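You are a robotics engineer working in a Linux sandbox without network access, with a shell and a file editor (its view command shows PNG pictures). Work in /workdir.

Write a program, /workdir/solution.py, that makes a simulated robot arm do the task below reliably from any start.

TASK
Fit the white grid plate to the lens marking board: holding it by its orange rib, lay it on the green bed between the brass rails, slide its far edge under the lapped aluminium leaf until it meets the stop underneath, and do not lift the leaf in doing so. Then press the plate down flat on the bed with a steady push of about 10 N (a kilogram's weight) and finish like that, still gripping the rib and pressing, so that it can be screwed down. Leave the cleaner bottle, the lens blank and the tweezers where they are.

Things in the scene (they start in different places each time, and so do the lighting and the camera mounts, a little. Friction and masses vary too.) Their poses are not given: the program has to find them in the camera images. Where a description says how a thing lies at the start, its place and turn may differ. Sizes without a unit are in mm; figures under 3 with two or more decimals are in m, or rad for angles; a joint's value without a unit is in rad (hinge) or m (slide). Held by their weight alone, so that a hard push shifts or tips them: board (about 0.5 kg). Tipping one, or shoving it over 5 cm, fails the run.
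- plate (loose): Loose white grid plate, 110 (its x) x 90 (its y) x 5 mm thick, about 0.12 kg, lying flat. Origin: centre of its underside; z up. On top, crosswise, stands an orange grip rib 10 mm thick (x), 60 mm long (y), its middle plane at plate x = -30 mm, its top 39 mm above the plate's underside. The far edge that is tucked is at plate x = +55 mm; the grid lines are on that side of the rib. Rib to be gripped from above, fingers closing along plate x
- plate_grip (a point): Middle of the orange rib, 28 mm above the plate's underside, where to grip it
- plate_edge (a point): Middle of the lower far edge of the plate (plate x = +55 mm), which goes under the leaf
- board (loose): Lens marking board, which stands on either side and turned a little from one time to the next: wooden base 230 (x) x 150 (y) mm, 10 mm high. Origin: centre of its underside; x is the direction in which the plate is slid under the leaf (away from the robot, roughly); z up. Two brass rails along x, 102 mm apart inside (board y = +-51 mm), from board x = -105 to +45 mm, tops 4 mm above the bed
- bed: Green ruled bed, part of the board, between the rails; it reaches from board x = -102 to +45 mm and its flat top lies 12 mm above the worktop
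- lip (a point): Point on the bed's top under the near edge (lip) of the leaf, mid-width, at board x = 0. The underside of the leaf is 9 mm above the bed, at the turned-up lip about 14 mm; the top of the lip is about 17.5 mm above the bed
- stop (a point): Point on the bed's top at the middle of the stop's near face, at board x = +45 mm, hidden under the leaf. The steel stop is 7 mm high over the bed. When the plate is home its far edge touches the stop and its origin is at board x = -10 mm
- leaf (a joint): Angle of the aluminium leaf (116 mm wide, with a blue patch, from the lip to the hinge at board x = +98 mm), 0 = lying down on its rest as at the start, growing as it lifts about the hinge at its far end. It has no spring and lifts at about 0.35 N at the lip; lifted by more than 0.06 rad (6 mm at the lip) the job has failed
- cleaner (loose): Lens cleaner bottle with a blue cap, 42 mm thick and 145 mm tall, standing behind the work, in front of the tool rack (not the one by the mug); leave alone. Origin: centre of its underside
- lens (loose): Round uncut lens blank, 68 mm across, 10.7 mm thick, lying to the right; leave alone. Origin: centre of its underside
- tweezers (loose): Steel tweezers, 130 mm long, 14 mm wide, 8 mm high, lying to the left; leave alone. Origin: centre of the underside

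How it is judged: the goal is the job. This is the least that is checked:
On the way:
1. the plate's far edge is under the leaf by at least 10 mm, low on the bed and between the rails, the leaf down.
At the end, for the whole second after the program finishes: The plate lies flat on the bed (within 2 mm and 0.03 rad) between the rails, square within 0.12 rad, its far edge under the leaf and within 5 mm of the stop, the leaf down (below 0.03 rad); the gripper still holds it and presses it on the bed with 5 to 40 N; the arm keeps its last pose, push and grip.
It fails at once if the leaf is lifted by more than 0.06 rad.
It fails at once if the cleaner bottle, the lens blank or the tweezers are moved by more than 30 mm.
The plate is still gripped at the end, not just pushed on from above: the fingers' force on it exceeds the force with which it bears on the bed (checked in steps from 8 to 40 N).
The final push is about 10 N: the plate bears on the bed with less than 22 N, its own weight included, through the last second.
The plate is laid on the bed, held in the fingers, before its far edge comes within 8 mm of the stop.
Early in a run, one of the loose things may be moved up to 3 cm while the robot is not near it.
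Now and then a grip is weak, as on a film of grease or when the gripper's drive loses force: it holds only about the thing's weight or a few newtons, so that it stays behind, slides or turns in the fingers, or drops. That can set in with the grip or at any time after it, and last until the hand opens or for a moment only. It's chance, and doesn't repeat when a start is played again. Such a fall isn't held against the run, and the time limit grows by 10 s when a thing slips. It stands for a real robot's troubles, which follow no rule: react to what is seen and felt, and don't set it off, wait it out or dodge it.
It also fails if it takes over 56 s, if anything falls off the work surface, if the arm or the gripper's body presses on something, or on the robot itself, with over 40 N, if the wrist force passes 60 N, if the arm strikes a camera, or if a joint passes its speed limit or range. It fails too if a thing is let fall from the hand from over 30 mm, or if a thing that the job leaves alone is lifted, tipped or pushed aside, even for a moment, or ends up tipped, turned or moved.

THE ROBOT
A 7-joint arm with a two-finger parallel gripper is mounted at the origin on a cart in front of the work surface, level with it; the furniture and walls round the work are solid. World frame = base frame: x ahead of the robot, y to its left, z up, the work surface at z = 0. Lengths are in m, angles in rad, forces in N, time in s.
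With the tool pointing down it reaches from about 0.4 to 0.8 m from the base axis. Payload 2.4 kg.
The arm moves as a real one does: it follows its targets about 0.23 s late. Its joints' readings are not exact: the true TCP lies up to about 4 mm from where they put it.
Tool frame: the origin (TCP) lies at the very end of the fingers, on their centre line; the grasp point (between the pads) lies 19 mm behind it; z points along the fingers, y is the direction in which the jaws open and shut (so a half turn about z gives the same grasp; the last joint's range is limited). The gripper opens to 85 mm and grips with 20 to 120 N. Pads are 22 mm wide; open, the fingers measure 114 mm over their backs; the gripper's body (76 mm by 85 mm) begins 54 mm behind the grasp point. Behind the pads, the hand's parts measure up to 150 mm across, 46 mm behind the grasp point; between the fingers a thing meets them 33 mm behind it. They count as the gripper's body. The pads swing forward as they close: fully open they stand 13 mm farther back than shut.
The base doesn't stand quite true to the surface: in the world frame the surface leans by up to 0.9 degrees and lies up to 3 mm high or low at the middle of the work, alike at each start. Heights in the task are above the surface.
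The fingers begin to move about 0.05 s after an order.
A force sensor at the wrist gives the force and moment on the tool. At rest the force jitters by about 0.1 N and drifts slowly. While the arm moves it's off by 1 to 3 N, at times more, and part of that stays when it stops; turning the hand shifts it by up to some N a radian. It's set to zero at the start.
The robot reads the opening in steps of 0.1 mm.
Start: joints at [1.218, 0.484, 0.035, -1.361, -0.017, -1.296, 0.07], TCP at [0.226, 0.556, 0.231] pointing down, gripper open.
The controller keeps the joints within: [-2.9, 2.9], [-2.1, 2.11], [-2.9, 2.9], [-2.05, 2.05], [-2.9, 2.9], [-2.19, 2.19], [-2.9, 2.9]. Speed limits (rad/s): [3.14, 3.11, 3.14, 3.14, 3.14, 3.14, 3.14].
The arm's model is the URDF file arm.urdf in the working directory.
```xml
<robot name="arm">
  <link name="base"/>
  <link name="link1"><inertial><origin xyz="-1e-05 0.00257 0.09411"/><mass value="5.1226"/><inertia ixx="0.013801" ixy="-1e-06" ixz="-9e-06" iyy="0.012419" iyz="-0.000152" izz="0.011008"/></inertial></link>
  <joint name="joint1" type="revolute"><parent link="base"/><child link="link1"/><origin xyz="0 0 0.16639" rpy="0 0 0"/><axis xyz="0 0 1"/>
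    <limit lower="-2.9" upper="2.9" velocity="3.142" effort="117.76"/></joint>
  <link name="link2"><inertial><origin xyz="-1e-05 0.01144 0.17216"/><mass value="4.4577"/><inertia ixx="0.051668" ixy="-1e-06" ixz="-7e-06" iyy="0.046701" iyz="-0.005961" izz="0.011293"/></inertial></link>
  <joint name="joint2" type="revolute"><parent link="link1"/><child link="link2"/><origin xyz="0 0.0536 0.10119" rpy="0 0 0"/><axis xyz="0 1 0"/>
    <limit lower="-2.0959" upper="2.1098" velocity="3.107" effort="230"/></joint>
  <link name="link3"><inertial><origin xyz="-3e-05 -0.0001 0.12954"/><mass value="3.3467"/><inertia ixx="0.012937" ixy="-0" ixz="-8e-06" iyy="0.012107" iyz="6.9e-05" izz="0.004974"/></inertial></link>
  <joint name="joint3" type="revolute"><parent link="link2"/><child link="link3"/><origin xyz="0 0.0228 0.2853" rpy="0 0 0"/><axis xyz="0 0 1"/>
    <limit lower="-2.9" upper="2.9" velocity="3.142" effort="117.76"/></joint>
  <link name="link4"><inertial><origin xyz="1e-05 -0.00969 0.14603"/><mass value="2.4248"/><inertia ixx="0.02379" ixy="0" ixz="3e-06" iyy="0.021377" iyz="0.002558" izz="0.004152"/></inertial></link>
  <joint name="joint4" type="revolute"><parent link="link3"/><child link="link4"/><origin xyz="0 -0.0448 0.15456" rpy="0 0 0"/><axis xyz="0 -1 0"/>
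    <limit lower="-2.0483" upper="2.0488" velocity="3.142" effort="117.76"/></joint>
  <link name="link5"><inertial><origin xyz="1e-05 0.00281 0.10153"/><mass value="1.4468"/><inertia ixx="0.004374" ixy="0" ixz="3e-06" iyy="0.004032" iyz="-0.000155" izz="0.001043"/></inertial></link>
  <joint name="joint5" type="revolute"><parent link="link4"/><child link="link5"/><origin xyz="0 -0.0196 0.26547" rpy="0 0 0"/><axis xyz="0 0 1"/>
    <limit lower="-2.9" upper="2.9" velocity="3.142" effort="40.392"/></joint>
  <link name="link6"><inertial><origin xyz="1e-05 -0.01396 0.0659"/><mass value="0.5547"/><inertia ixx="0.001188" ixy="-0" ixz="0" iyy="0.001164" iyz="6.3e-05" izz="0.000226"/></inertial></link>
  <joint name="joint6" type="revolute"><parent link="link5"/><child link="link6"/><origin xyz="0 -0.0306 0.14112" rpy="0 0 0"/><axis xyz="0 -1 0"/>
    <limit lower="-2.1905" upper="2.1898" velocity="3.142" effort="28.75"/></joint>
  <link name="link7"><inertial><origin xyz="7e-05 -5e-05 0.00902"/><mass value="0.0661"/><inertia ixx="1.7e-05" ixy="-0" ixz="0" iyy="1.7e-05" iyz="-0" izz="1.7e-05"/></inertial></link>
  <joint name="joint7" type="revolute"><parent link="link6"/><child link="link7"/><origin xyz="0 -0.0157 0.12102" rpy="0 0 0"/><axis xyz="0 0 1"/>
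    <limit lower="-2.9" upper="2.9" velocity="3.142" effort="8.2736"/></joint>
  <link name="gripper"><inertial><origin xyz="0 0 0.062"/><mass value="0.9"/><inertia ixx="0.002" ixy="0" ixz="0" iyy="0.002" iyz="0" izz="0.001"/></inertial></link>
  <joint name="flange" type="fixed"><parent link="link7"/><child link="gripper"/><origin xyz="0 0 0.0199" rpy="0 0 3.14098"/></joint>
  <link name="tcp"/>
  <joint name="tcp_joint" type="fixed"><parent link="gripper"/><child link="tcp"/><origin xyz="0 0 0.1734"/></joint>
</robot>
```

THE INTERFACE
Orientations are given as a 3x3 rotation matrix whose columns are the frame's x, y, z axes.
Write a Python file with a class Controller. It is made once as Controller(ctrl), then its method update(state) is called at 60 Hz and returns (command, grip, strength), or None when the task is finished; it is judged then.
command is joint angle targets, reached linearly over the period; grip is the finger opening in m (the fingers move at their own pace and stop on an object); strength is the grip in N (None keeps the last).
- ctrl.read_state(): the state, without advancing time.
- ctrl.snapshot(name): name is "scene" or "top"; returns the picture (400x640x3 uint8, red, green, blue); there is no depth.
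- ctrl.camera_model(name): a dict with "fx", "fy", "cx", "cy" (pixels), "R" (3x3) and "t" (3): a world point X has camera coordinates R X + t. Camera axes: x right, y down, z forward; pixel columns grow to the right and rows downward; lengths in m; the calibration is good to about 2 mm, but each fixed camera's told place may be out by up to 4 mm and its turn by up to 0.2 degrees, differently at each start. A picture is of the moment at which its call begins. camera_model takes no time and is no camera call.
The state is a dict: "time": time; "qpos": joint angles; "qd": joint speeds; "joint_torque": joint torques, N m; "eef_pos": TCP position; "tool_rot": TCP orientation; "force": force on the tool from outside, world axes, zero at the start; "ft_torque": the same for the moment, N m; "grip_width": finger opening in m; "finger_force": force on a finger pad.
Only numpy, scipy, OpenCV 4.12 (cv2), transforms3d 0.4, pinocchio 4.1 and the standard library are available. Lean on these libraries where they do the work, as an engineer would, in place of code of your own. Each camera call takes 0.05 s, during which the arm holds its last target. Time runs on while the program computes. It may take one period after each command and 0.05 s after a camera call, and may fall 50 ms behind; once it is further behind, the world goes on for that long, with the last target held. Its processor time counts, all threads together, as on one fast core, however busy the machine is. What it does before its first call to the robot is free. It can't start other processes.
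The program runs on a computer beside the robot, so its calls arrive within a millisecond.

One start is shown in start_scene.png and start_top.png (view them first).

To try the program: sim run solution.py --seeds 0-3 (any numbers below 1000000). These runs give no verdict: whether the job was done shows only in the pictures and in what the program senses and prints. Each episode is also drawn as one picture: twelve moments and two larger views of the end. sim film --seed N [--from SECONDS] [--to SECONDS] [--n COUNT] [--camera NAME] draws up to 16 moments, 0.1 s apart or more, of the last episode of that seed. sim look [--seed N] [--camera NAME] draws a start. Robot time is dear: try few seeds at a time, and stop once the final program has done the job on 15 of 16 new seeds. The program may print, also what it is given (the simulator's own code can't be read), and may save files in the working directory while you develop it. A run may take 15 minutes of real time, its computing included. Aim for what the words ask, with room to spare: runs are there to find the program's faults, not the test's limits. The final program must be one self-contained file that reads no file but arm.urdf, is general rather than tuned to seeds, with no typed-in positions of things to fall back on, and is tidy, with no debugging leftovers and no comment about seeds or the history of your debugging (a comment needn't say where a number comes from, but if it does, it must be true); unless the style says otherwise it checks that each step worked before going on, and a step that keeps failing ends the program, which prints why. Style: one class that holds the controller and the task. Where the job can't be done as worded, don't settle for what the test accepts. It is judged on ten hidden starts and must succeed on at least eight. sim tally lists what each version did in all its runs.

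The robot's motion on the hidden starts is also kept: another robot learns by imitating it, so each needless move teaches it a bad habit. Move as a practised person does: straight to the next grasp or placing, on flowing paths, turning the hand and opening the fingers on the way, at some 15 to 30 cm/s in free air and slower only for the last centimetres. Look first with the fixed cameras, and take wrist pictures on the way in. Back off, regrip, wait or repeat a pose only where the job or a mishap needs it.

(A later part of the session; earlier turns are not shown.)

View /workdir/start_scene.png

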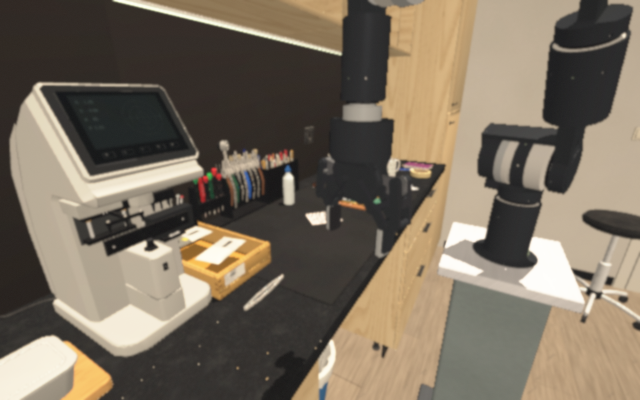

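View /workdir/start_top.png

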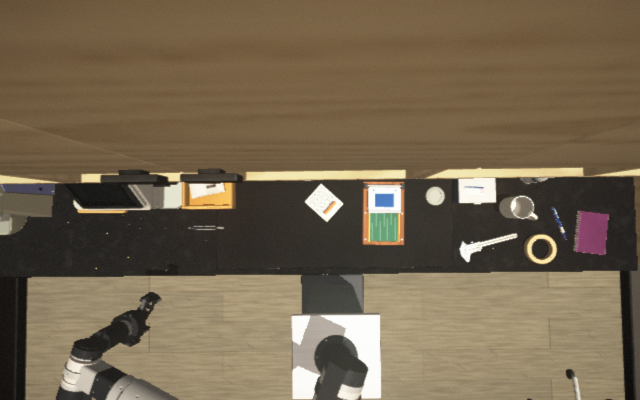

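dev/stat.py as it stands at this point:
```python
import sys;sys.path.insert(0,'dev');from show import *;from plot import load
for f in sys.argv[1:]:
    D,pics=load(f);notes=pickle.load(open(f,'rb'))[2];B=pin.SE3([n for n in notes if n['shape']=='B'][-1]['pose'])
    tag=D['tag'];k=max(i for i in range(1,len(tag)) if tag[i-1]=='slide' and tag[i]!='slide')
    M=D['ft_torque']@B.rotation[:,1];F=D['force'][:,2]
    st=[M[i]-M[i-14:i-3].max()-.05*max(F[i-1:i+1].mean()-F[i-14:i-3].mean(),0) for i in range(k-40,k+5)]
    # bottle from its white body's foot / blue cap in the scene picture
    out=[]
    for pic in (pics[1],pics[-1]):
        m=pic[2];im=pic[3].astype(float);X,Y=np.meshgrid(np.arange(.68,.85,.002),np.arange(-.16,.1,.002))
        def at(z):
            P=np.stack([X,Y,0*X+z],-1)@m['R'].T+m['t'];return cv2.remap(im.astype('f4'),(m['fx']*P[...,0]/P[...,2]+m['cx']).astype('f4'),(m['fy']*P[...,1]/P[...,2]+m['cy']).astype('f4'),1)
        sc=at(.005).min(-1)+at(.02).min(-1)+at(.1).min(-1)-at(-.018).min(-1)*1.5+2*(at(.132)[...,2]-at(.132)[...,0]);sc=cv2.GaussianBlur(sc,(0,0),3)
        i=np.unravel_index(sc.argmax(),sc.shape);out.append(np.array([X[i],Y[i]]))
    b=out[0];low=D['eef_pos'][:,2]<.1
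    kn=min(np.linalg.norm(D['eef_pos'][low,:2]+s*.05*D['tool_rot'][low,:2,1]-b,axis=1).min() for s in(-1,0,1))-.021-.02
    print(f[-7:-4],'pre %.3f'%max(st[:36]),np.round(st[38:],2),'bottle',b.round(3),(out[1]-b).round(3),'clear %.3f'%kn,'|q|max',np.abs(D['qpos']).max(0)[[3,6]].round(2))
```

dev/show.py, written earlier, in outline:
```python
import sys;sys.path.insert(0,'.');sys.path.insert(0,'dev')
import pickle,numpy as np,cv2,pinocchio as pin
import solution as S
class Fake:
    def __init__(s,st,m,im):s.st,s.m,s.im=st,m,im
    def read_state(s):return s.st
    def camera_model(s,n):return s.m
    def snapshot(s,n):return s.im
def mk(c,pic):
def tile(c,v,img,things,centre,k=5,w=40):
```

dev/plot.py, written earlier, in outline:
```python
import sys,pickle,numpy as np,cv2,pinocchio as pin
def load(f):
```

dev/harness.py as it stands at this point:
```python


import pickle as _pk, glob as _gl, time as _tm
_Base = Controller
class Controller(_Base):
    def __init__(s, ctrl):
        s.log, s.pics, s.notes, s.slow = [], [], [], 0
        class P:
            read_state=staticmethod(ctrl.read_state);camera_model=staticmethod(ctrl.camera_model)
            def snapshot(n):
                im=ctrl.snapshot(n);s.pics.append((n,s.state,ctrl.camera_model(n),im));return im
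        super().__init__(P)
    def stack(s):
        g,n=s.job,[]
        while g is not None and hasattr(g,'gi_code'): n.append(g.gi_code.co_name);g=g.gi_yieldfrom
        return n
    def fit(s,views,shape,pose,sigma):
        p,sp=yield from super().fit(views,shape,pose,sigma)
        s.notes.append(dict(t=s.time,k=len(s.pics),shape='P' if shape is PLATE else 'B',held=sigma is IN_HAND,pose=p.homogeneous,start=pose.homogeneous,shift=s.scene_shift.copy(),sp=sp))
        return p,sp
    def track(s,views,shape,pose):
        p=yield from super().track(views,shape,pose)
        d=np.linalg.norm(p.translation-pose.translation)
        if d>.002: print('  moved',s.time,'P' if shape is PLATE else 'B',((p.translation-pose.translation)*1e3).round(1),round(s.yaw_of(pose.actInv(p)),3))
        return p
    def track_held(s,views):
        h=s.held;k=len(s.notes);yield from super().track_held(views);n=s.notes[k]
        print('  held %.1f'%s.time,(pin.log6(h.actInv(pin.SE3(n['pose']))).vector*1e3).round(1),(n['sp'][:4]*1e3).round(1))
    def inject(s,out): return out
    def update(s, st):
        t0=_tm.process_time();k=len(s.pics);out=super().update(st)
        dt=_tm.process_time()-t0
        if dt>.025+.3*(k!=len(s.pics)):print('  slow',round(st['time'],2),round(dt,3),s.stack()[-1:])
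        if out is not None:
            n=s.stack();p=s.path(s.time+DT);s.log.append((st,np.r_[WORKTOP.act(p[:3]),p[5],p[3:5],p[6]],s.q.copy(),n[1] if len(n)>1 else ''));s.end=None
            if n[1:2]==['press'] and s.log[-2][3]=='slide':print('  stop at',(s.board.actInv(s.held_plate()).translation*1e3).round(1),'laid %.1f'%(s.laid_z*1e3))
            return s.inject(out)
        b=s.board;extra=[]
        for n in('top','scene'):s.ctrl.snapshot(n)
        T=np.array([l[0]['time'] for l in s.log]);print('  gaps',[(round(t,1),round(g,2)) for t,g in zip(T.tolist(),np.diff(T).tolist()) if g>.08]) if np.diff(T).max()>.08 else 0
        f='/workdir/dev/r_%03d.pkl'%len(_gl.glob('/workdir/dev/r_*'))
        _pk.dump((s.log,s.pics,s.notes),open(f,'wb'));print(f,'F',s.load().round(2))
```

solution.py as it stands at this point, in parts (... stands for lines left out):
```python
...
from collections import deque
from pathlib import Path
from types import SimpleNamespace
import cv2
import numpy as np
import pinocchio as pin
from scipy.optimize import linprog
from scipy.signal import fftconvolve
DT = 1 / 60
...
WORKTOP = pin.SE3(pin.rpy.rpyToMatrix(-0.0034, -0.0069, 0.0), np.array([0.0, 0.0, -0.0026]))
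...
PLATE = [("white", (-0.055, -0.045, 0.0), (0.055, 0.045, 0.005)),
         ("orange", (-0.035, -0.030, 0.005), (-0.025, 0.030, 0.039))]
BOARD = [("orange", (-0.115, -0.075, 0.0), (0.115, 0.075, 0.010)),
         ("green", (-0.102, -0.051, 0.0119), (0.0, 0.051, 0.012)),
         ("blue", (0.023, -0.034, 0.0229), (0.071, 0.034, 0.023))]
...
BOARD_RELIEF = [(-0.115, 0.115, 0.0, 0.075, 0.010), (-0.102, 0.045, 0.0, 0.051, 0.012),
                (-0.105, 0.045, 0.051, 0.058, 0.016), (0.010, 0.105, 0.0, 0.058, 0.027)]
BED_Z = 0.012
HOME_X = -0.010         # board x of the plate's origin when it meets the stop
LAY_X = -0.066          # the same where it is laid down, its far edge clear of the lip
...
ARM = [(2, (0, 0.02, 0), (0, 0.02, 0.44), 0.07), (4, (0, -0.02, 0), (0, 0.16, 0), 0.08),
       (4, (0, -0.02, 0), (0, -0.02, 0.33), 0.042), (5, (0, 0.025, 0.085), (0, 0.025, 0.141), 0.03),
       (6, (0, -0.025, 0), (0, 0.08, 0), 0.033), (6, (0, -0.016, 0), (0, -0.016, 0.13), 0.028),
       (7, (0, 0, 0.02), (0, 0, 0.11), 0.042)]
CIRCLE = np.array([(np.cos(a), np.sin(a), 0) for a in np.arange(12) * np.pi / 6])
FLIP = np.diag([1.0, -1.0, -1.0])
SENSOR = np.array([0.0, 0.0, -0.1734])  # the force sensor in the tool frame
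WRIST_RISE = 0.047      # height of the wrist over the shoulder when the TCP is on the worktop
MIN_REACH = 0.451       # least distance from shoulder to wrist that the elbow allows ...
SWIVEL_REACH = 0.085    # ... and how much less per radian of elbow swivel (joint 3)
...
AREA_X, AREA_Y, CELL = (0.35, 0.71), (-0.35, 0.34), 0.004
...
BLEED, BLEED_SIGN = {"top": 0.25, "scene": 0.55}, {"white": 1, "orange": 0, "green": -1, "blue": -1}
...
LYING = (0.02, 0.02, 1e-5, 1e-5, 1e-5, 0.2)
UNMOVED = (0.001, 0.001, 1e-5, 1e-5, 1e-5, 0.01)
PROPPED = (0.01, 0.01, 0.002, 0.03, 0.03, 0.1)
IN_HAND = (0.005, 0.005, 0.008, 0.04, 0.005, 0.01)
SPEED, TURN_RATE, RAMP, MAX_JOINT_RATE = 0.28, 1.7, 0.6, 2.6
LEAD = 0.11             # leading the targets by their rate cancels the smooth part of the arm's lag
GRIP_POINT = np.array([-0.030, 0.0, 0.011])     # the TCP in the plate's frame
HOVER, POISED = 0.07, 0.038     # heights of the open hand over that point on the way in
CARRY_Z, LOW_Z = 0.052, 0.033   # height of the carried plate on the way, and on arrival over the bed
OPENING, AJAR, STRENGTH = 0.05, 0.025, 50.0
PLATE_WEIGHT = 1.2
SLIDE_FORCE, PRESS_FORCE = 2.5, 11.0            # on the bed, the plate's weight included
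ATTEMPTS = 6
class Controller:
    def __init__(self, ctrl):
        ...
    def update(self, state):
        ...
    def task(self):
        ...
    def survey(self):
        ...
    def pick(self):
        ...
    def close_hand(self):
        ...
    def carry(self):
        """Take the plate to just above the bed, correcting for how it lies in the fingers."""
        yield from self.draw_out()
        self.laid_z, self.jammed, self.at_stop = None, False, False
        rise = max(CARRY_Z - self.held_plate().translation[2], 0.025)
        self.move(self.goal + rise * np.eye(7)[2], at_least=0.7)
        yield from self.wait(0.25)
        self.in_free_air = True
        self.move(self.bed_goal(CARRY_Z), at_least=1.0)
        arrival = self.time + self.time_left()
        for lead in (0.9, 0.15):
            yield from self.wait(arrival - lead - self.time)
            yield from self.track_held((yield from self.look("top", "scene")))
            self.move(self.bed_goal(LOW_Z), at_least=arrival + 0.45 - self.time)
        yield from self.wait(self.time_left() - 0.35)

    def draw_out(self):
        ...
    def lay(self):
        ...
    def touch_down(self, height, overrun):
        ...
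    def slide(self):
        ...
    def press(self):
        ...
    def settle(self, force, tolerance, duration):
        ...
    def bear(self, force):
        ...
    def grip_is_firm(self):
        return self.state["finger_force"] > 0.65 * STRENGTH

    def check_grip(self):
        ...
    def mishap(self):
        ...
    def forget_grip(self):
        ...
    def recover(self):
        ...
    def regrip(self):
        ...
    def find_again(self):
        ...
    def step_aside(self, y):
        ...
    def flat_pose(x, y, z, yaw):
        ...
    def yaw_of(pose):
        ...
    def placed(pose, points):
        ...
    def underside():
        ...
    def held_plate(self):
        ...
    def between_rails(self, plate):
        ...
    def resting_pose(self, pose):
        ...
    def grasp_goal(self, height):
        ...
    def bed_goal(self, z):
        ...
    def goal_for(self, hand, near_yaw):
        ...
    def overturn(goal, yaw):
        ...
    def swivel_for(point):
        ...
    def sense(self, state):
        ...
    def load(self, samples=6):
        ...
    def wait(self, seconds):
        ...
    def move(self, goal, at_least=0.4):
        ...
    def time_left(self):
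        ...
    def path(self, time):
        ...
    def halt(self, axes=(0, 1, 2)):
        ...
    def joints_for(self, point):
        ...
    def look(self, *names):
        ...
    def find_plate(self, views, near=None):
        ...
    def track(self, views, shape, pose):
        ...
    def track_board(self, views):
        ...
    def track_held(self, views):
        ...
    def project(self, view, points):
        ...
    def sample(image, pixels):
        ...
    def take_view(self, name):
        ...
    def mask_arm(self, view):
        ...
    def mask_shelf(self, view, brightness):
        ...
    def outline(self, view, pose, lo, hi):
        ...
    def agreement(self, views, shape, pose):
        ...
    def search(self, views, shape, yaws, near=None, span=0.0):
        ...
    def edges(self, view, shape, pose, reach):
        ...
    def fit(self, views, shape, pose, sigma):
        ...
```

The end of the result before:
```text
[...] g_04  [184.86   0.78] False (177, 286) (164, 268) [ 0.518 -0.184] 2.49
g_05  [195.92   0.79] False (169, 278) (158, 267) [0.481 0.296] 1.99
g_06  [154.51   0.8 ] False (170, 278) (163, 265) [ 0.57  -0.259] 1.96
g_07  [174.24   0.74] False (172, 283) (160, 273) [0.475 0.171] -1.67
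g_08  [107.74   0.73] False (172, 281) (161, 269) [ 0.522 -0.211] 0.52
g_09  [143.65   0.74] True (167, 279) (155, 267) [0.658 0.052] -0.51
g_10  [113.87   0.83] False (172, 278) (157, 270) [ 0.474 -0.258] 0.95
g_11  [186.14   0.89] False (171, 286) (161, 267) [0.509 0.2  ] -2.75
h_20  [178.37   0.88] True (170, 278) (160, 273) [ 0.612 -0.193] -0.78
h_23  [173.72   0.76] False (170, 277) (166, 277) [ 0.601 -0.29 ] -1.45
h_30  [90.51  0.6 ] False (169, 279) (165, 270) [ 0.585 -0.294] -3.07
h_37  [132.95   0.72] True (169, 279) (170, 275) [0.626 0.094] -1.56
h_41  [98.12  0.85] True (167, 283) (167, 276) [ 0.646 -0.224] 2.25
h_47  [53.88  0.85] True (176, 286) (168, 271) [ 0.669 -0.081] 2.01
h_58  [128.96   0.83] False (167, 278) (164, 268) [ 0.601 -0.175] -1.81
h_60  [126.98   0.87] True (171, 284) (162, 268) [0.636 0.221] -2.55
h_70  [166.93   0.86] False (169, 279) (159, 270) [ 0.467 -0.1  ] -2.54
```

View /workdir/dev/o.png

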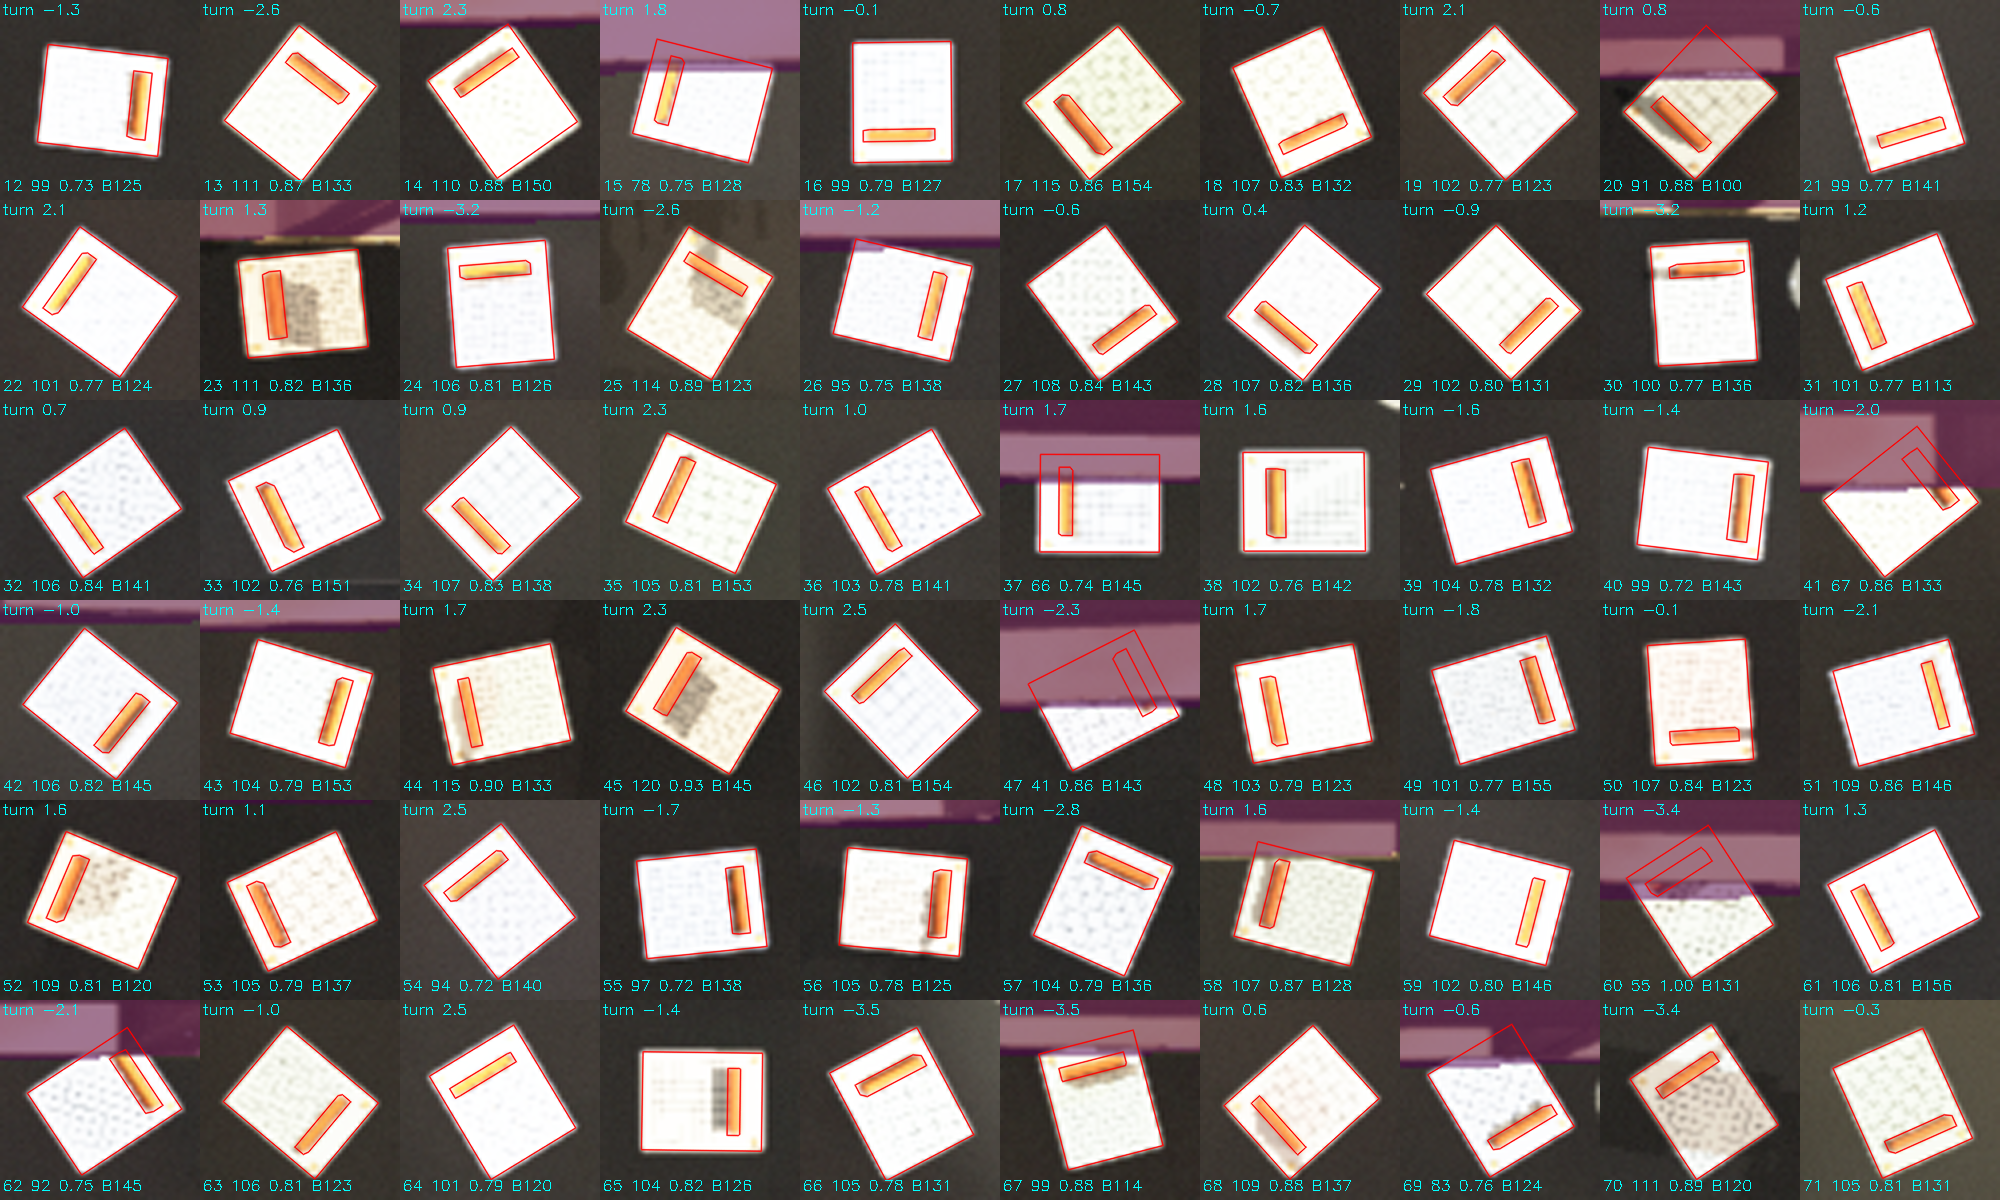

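```bash
cd /workdir; for s in 10 20 64 18; do dev/go $s | grep -v -e slow -e drawn -e '^1 run'; done; python dev/stat.py $(ls dev/r_*.pkl | tail -4); python dev/show.py $(ls dev/r_*.pkl | tail -4) 6; python dev/plot.py $(ls dev/r_*.pkl | tail -3 | head -1)
```

View /workdir/dev/o1.png

View /workdir/dev/o.png

```text
seed 10: ran (14.86 s, 0.23 s of it while the program computed)
  peaks (forces smoothed over 0.04 s; joint_speed as a share of its limit): {'wrist_N': 11.6, 'joint_speed': 0.42}
  printed:
      moved 5.2 B [-14.  10.   0.] -0.001
      held 7.4 [-1.1 -3.3 -2.4 13.3  0.1 -2.9] [ 0.5  0.4  1.3 17. ]
      held 8.1 [ 1.6 -0.3 -1.4  9.1  0.6 -0.9] [ 1.2  0.4  1.2 20.6]
      stop at [-9.5 -0.  12.1] laid 23.8
    Plate home and pressed with 11.8 N at 13.2 s.
    /workdir/dev/r_016.pkl F [-4.14 -0.19 11.78 -0.07  0.6  -0.04]
seed 20: ran (17.95 s, 0.33 s of it while the program computed)
  peaks (forces smoothed over 0.04 s; joint_speed as a share of its limit): {'wrist_N': 11.1, 'joint_speed': 0.31}
  printed:
      moved 3.9667 P [-20.8  -9.9   0. ] -0.006
      held 7.2 [-0.7  1.4 -1.2 15.8  0.6  0.4] [ 0.5  0.6  1.4 22.4]
      held 8.0 [ -2.6   0.7  -2.9 -16.5   0.    0.9] [ 0.5  0.4  1.2 16.8]
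    At 9.1 s: the grip has gone weak.
      held 10.5 [-0.2  0.1 -0.1  8.1 -0.  -2.2] [ 0.7  0.5  1.3 17.3]
      stop at [-10.7   0.6  12. ] laid 23.0
    At 14.2 s: the rib slides in the fingers.
    Plate home and pressed with 11.4 N at 16.2 s.
    /workdir/dev/r_017.pkl F [-1.7   0.48 11.44  0.03  0.2  -0.02]
seed 64: ran (15.62 s, 0.23 s of it while the program computed)
  peaks (forces smoothed over 0.04 s; joint_speed as a share of its limit): {'wrist_N': 10.69, 'joint_speed': 0.71}
  printed:
      moved 2.7417 P [-8.5  0.5 -0. ] -0.006
      held 5.9 [-0.5  6.8 -0.8  4.9 -0.2 -1.1] [ 0.5  0.4  1.8 27.8]
      held 6.7 [ 0.6 -1.3  0.1 12.   0.3 -1.2] [ 3.   0.6  1.8 23.7]
      stop at [-11.4  -0.1  12. ] laid 23.9
    At 11.8 s: the rib slides in the fingers.
    Plate home and pressed with 9.9 N at 14.1 s.
      gaps [(0.0, 0.12), (3.9, 0.14)]
    /workdir/dev/r_018.pkl F [-2.17  1.14  9.87  0.22  0.34  0.  ]
seed 18: ran (12.77 s, 0.08 s of it while the program computed)
  peaks (forces smoothed over 0.04 s; joint_speed as a share of its limit): {'wrist_N': 12.78, 'joint_speed': 0.37}
  printed:
      moved 3.7167 B [16.3 -1.3  0. ] 0.0
      held 5.2 [-0.   1.6 -1.7 -3.5  0.2 -1.5] [ 0.5  0.4  1.9 26.6]
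      held 5.9 [-2.  -1.  -1.6 -2.2 -0.1 -0.2] [ 0.6  0.9  2.  26.1]
      stop at [-10.2  -0.   11.9] laid 23.4
    Plate home and pressed with 11.4 N at 11.3 s.
    /workdir/dev/r_019.pkl F [-4.620e+00  1.410e+00  1.138e+01  2.900e-01  7.500e-01  1.000e-02]
016 pre -0.009 [-0.01 -0.01  0.1   0.17  0.19  0.21  0.12] bottle [0.772 0.05 ] [0. 0.] clear 0.245 |q|max [2.03 2.4 ]
017 pre 0.005 [-0.02  0.04  0.14  0.14  0.16  0.09 -0.01] bottle [ 0.74 -0.08] [0. 0.] clear 0.115 |q|max [2.01 2.12]
018 pre 0.012 [-0.05 -0.05  0.11  0.08  0.09  0.14  0.03] bottle [ 0.736 -0.032] [0. 0.] clear 0.182 |q|max [1.98 1.68]
019 pre -0.007 [-0.02 -0.02  0.13  0.07  0.1   0.17  0.02] bottle [ 0.718 -0.076] [0. 0.] clear 0.093 |q|max [1.99 1.76]
```

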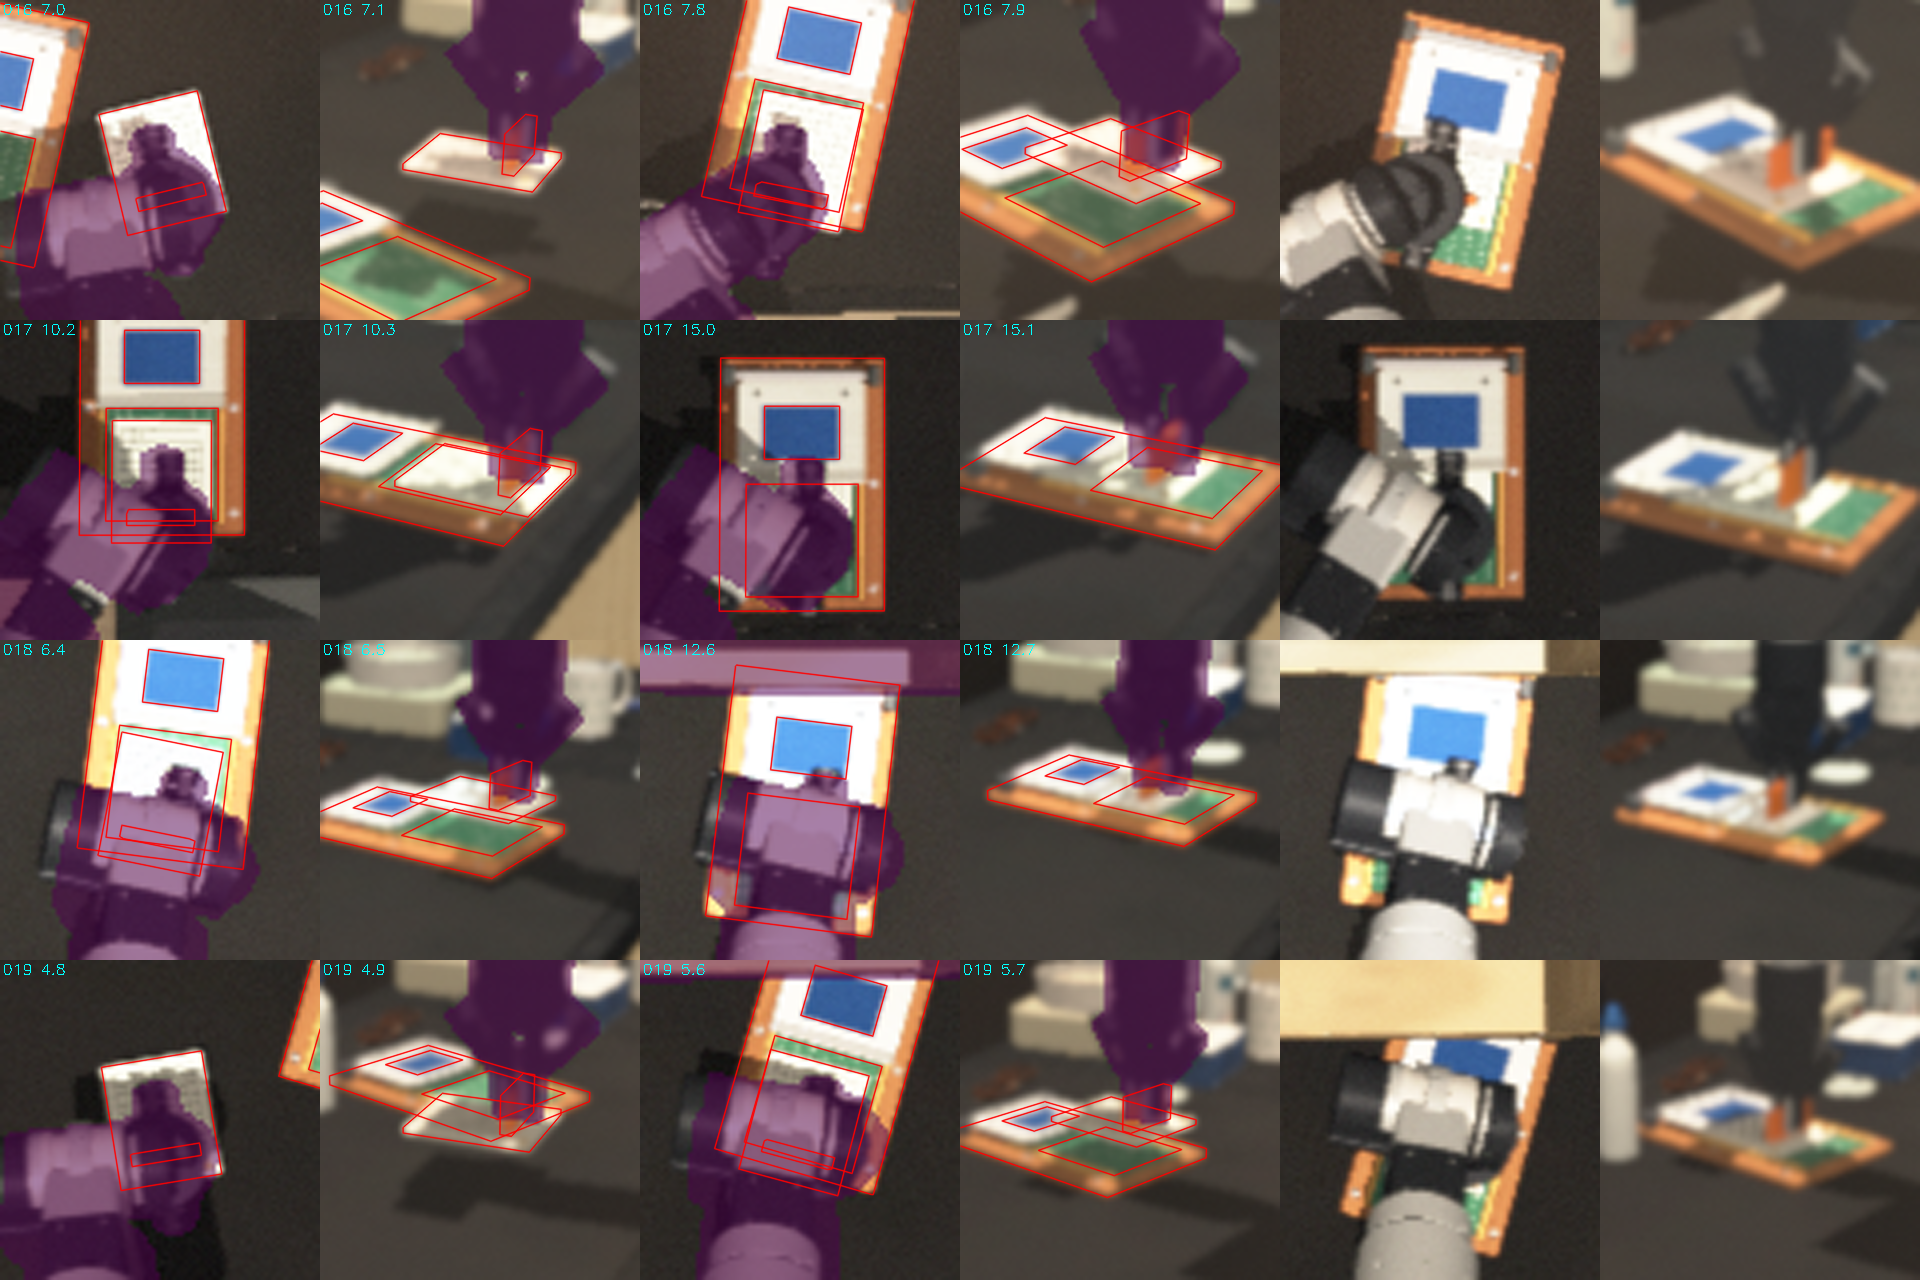

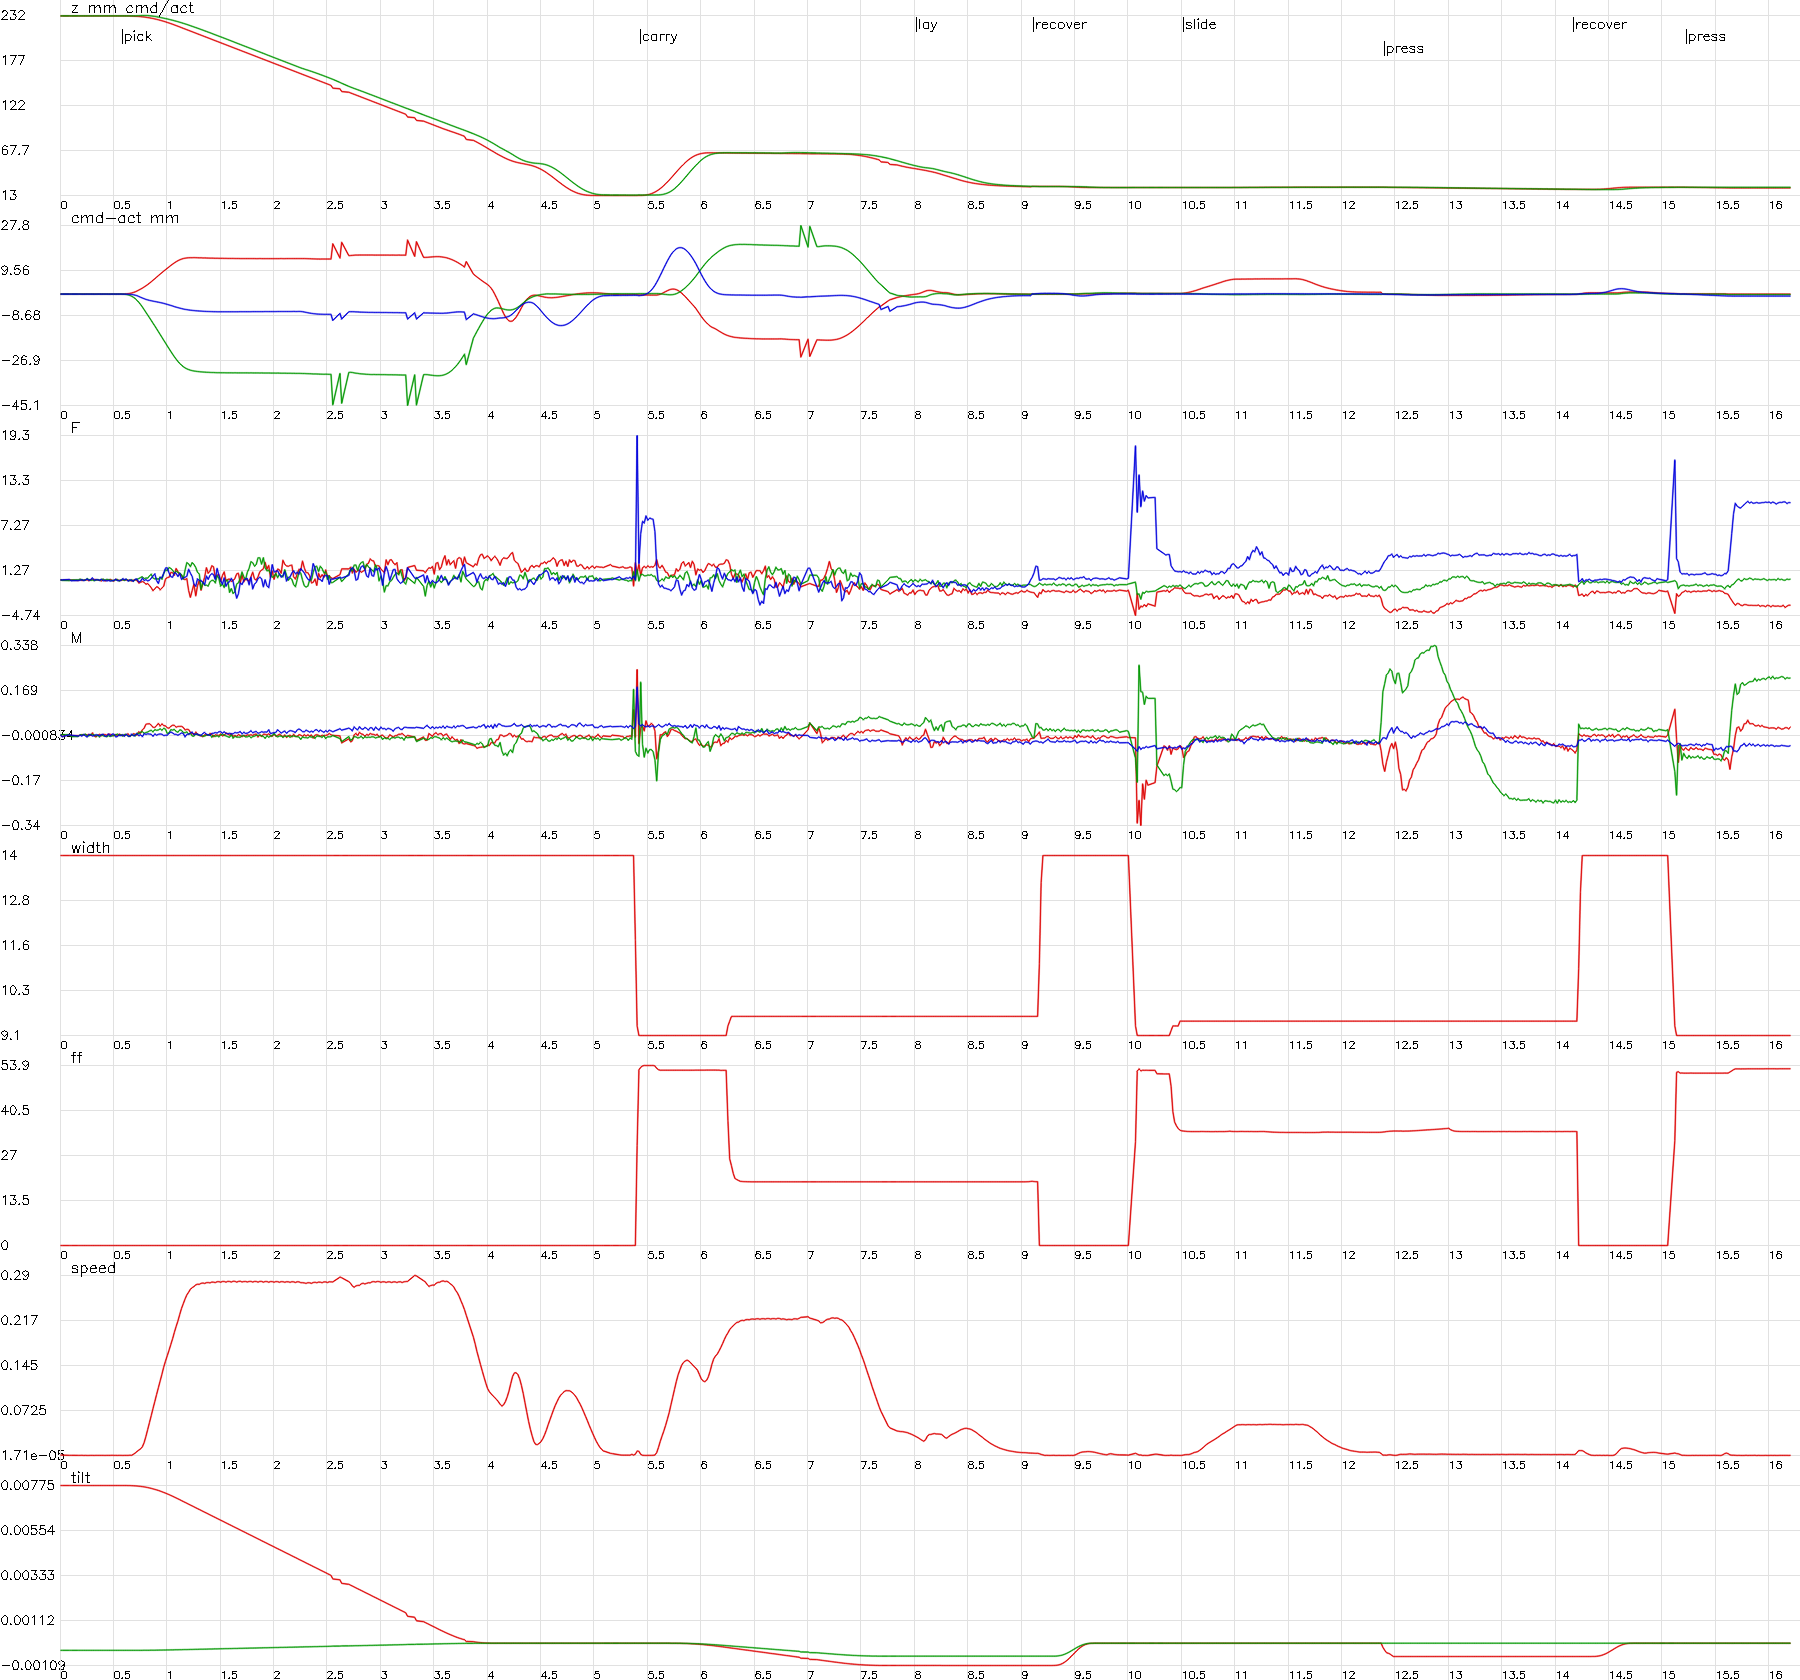

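```bash
cd /workdir; python - <<'E'
s=open('solution.py').read()
def rep(a,b):
    global s
    assert s.count(a)==1,(s.count(a),a);s=s.replace(a,b)
rep("> 0.65 * STRENGTH","> 0.8 * STRENGTH")
rep("""        self.move(self.bed_goal(CARRY_Z), at_least=1.0)
""","""        # The bottle stands under the shelf, so a plate that reaches in there comes out as it sets off.
        depth = self.placed(self.held_plate(), self.underside())[:, 0].max() - self.shelf_x
        self.move(self.goal - np.clip(depth, 0.0, 0.06) * np.eye(7)[0], at_least=0.8)
        self.move(self.bed_goal(CARRY_Z), at_least=1.0)
""")
open('solution.py','w').write(s)
E
dev/go 9 | grep -v -e slow -e drawn; python dev/stat.py $(ls dev/r_*.pkl | tail -1); python dev/plot.py $(ls dev/r_*.pkl | tail -1)
python - <<'E'
import sys,glob;sys.path.insert(0,'/workdir/dev');sys.path.insert(0,'/workdir');from show import *;from plot import load
for f in sorted(glob.glob('/workdir/dev/r_*'))[-5:]:
    D,_=load(f);t=D['tag'];k=max(i for i in range(1,len(t)) if t[i-1]=='slide' and t[i]!='slide')
    print(f[-7:-4],'hand travel from stop contact to end, mm',((D['eef_pos'][-1]-D['eef_pos'][k])*1e3).round(2))
E
```

View /workdir/dev/o.png

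```text
seed 9: ran (12.9 s, 0.25 s of it while the program computed)
  peaks (forces smoothed over 0.04 s; joint_speed as a share of its limit): {'wrist_N': 9.86, 'joint_speed': 0.39}
  printed:
      held 5.7 [ 4.8  0.3 -0.7 13.3  0.3 -0.3] [ 0.5  0.6  1.9 29.9]
      held 6.5 [-2.3 -1.4 -0.3  2.4 -0.  -0.3] [ 2.3  0.9  2.6 36.6]
      stop at [-9.8 -0.1 12. ] laid 23.6
    Plate home and pressed with 9.8 N at 11.2 s.
    /workdir/dev/r_020.pkl F [-3.98  1.33  9.78  0.15  0.75  0.01]
1 run
020 pre -0.015 [-0.02 -0.02  0.14  0.13  0.17  0.18  0.03] bottle [ 0.756 -0.058] [-0.002  0.002] clear 0.111 |q|max [1.89 2.03]
016 hand travel from stop contact to end, mm [ 0.14  0.03 -0.02]
017 hand travel from stop contact to end, mm [ 0.01  0.22 -0.09]
018 hand travel from stop contact to end, mm [ 0.25 -0.03 -0.62]
019 hand travel from stop contact to end, mm [ 0.34 -0.1  -0.02]
020 hand travel from stop contact to end, mm [ 0.41 -0.12 -0.02]
```

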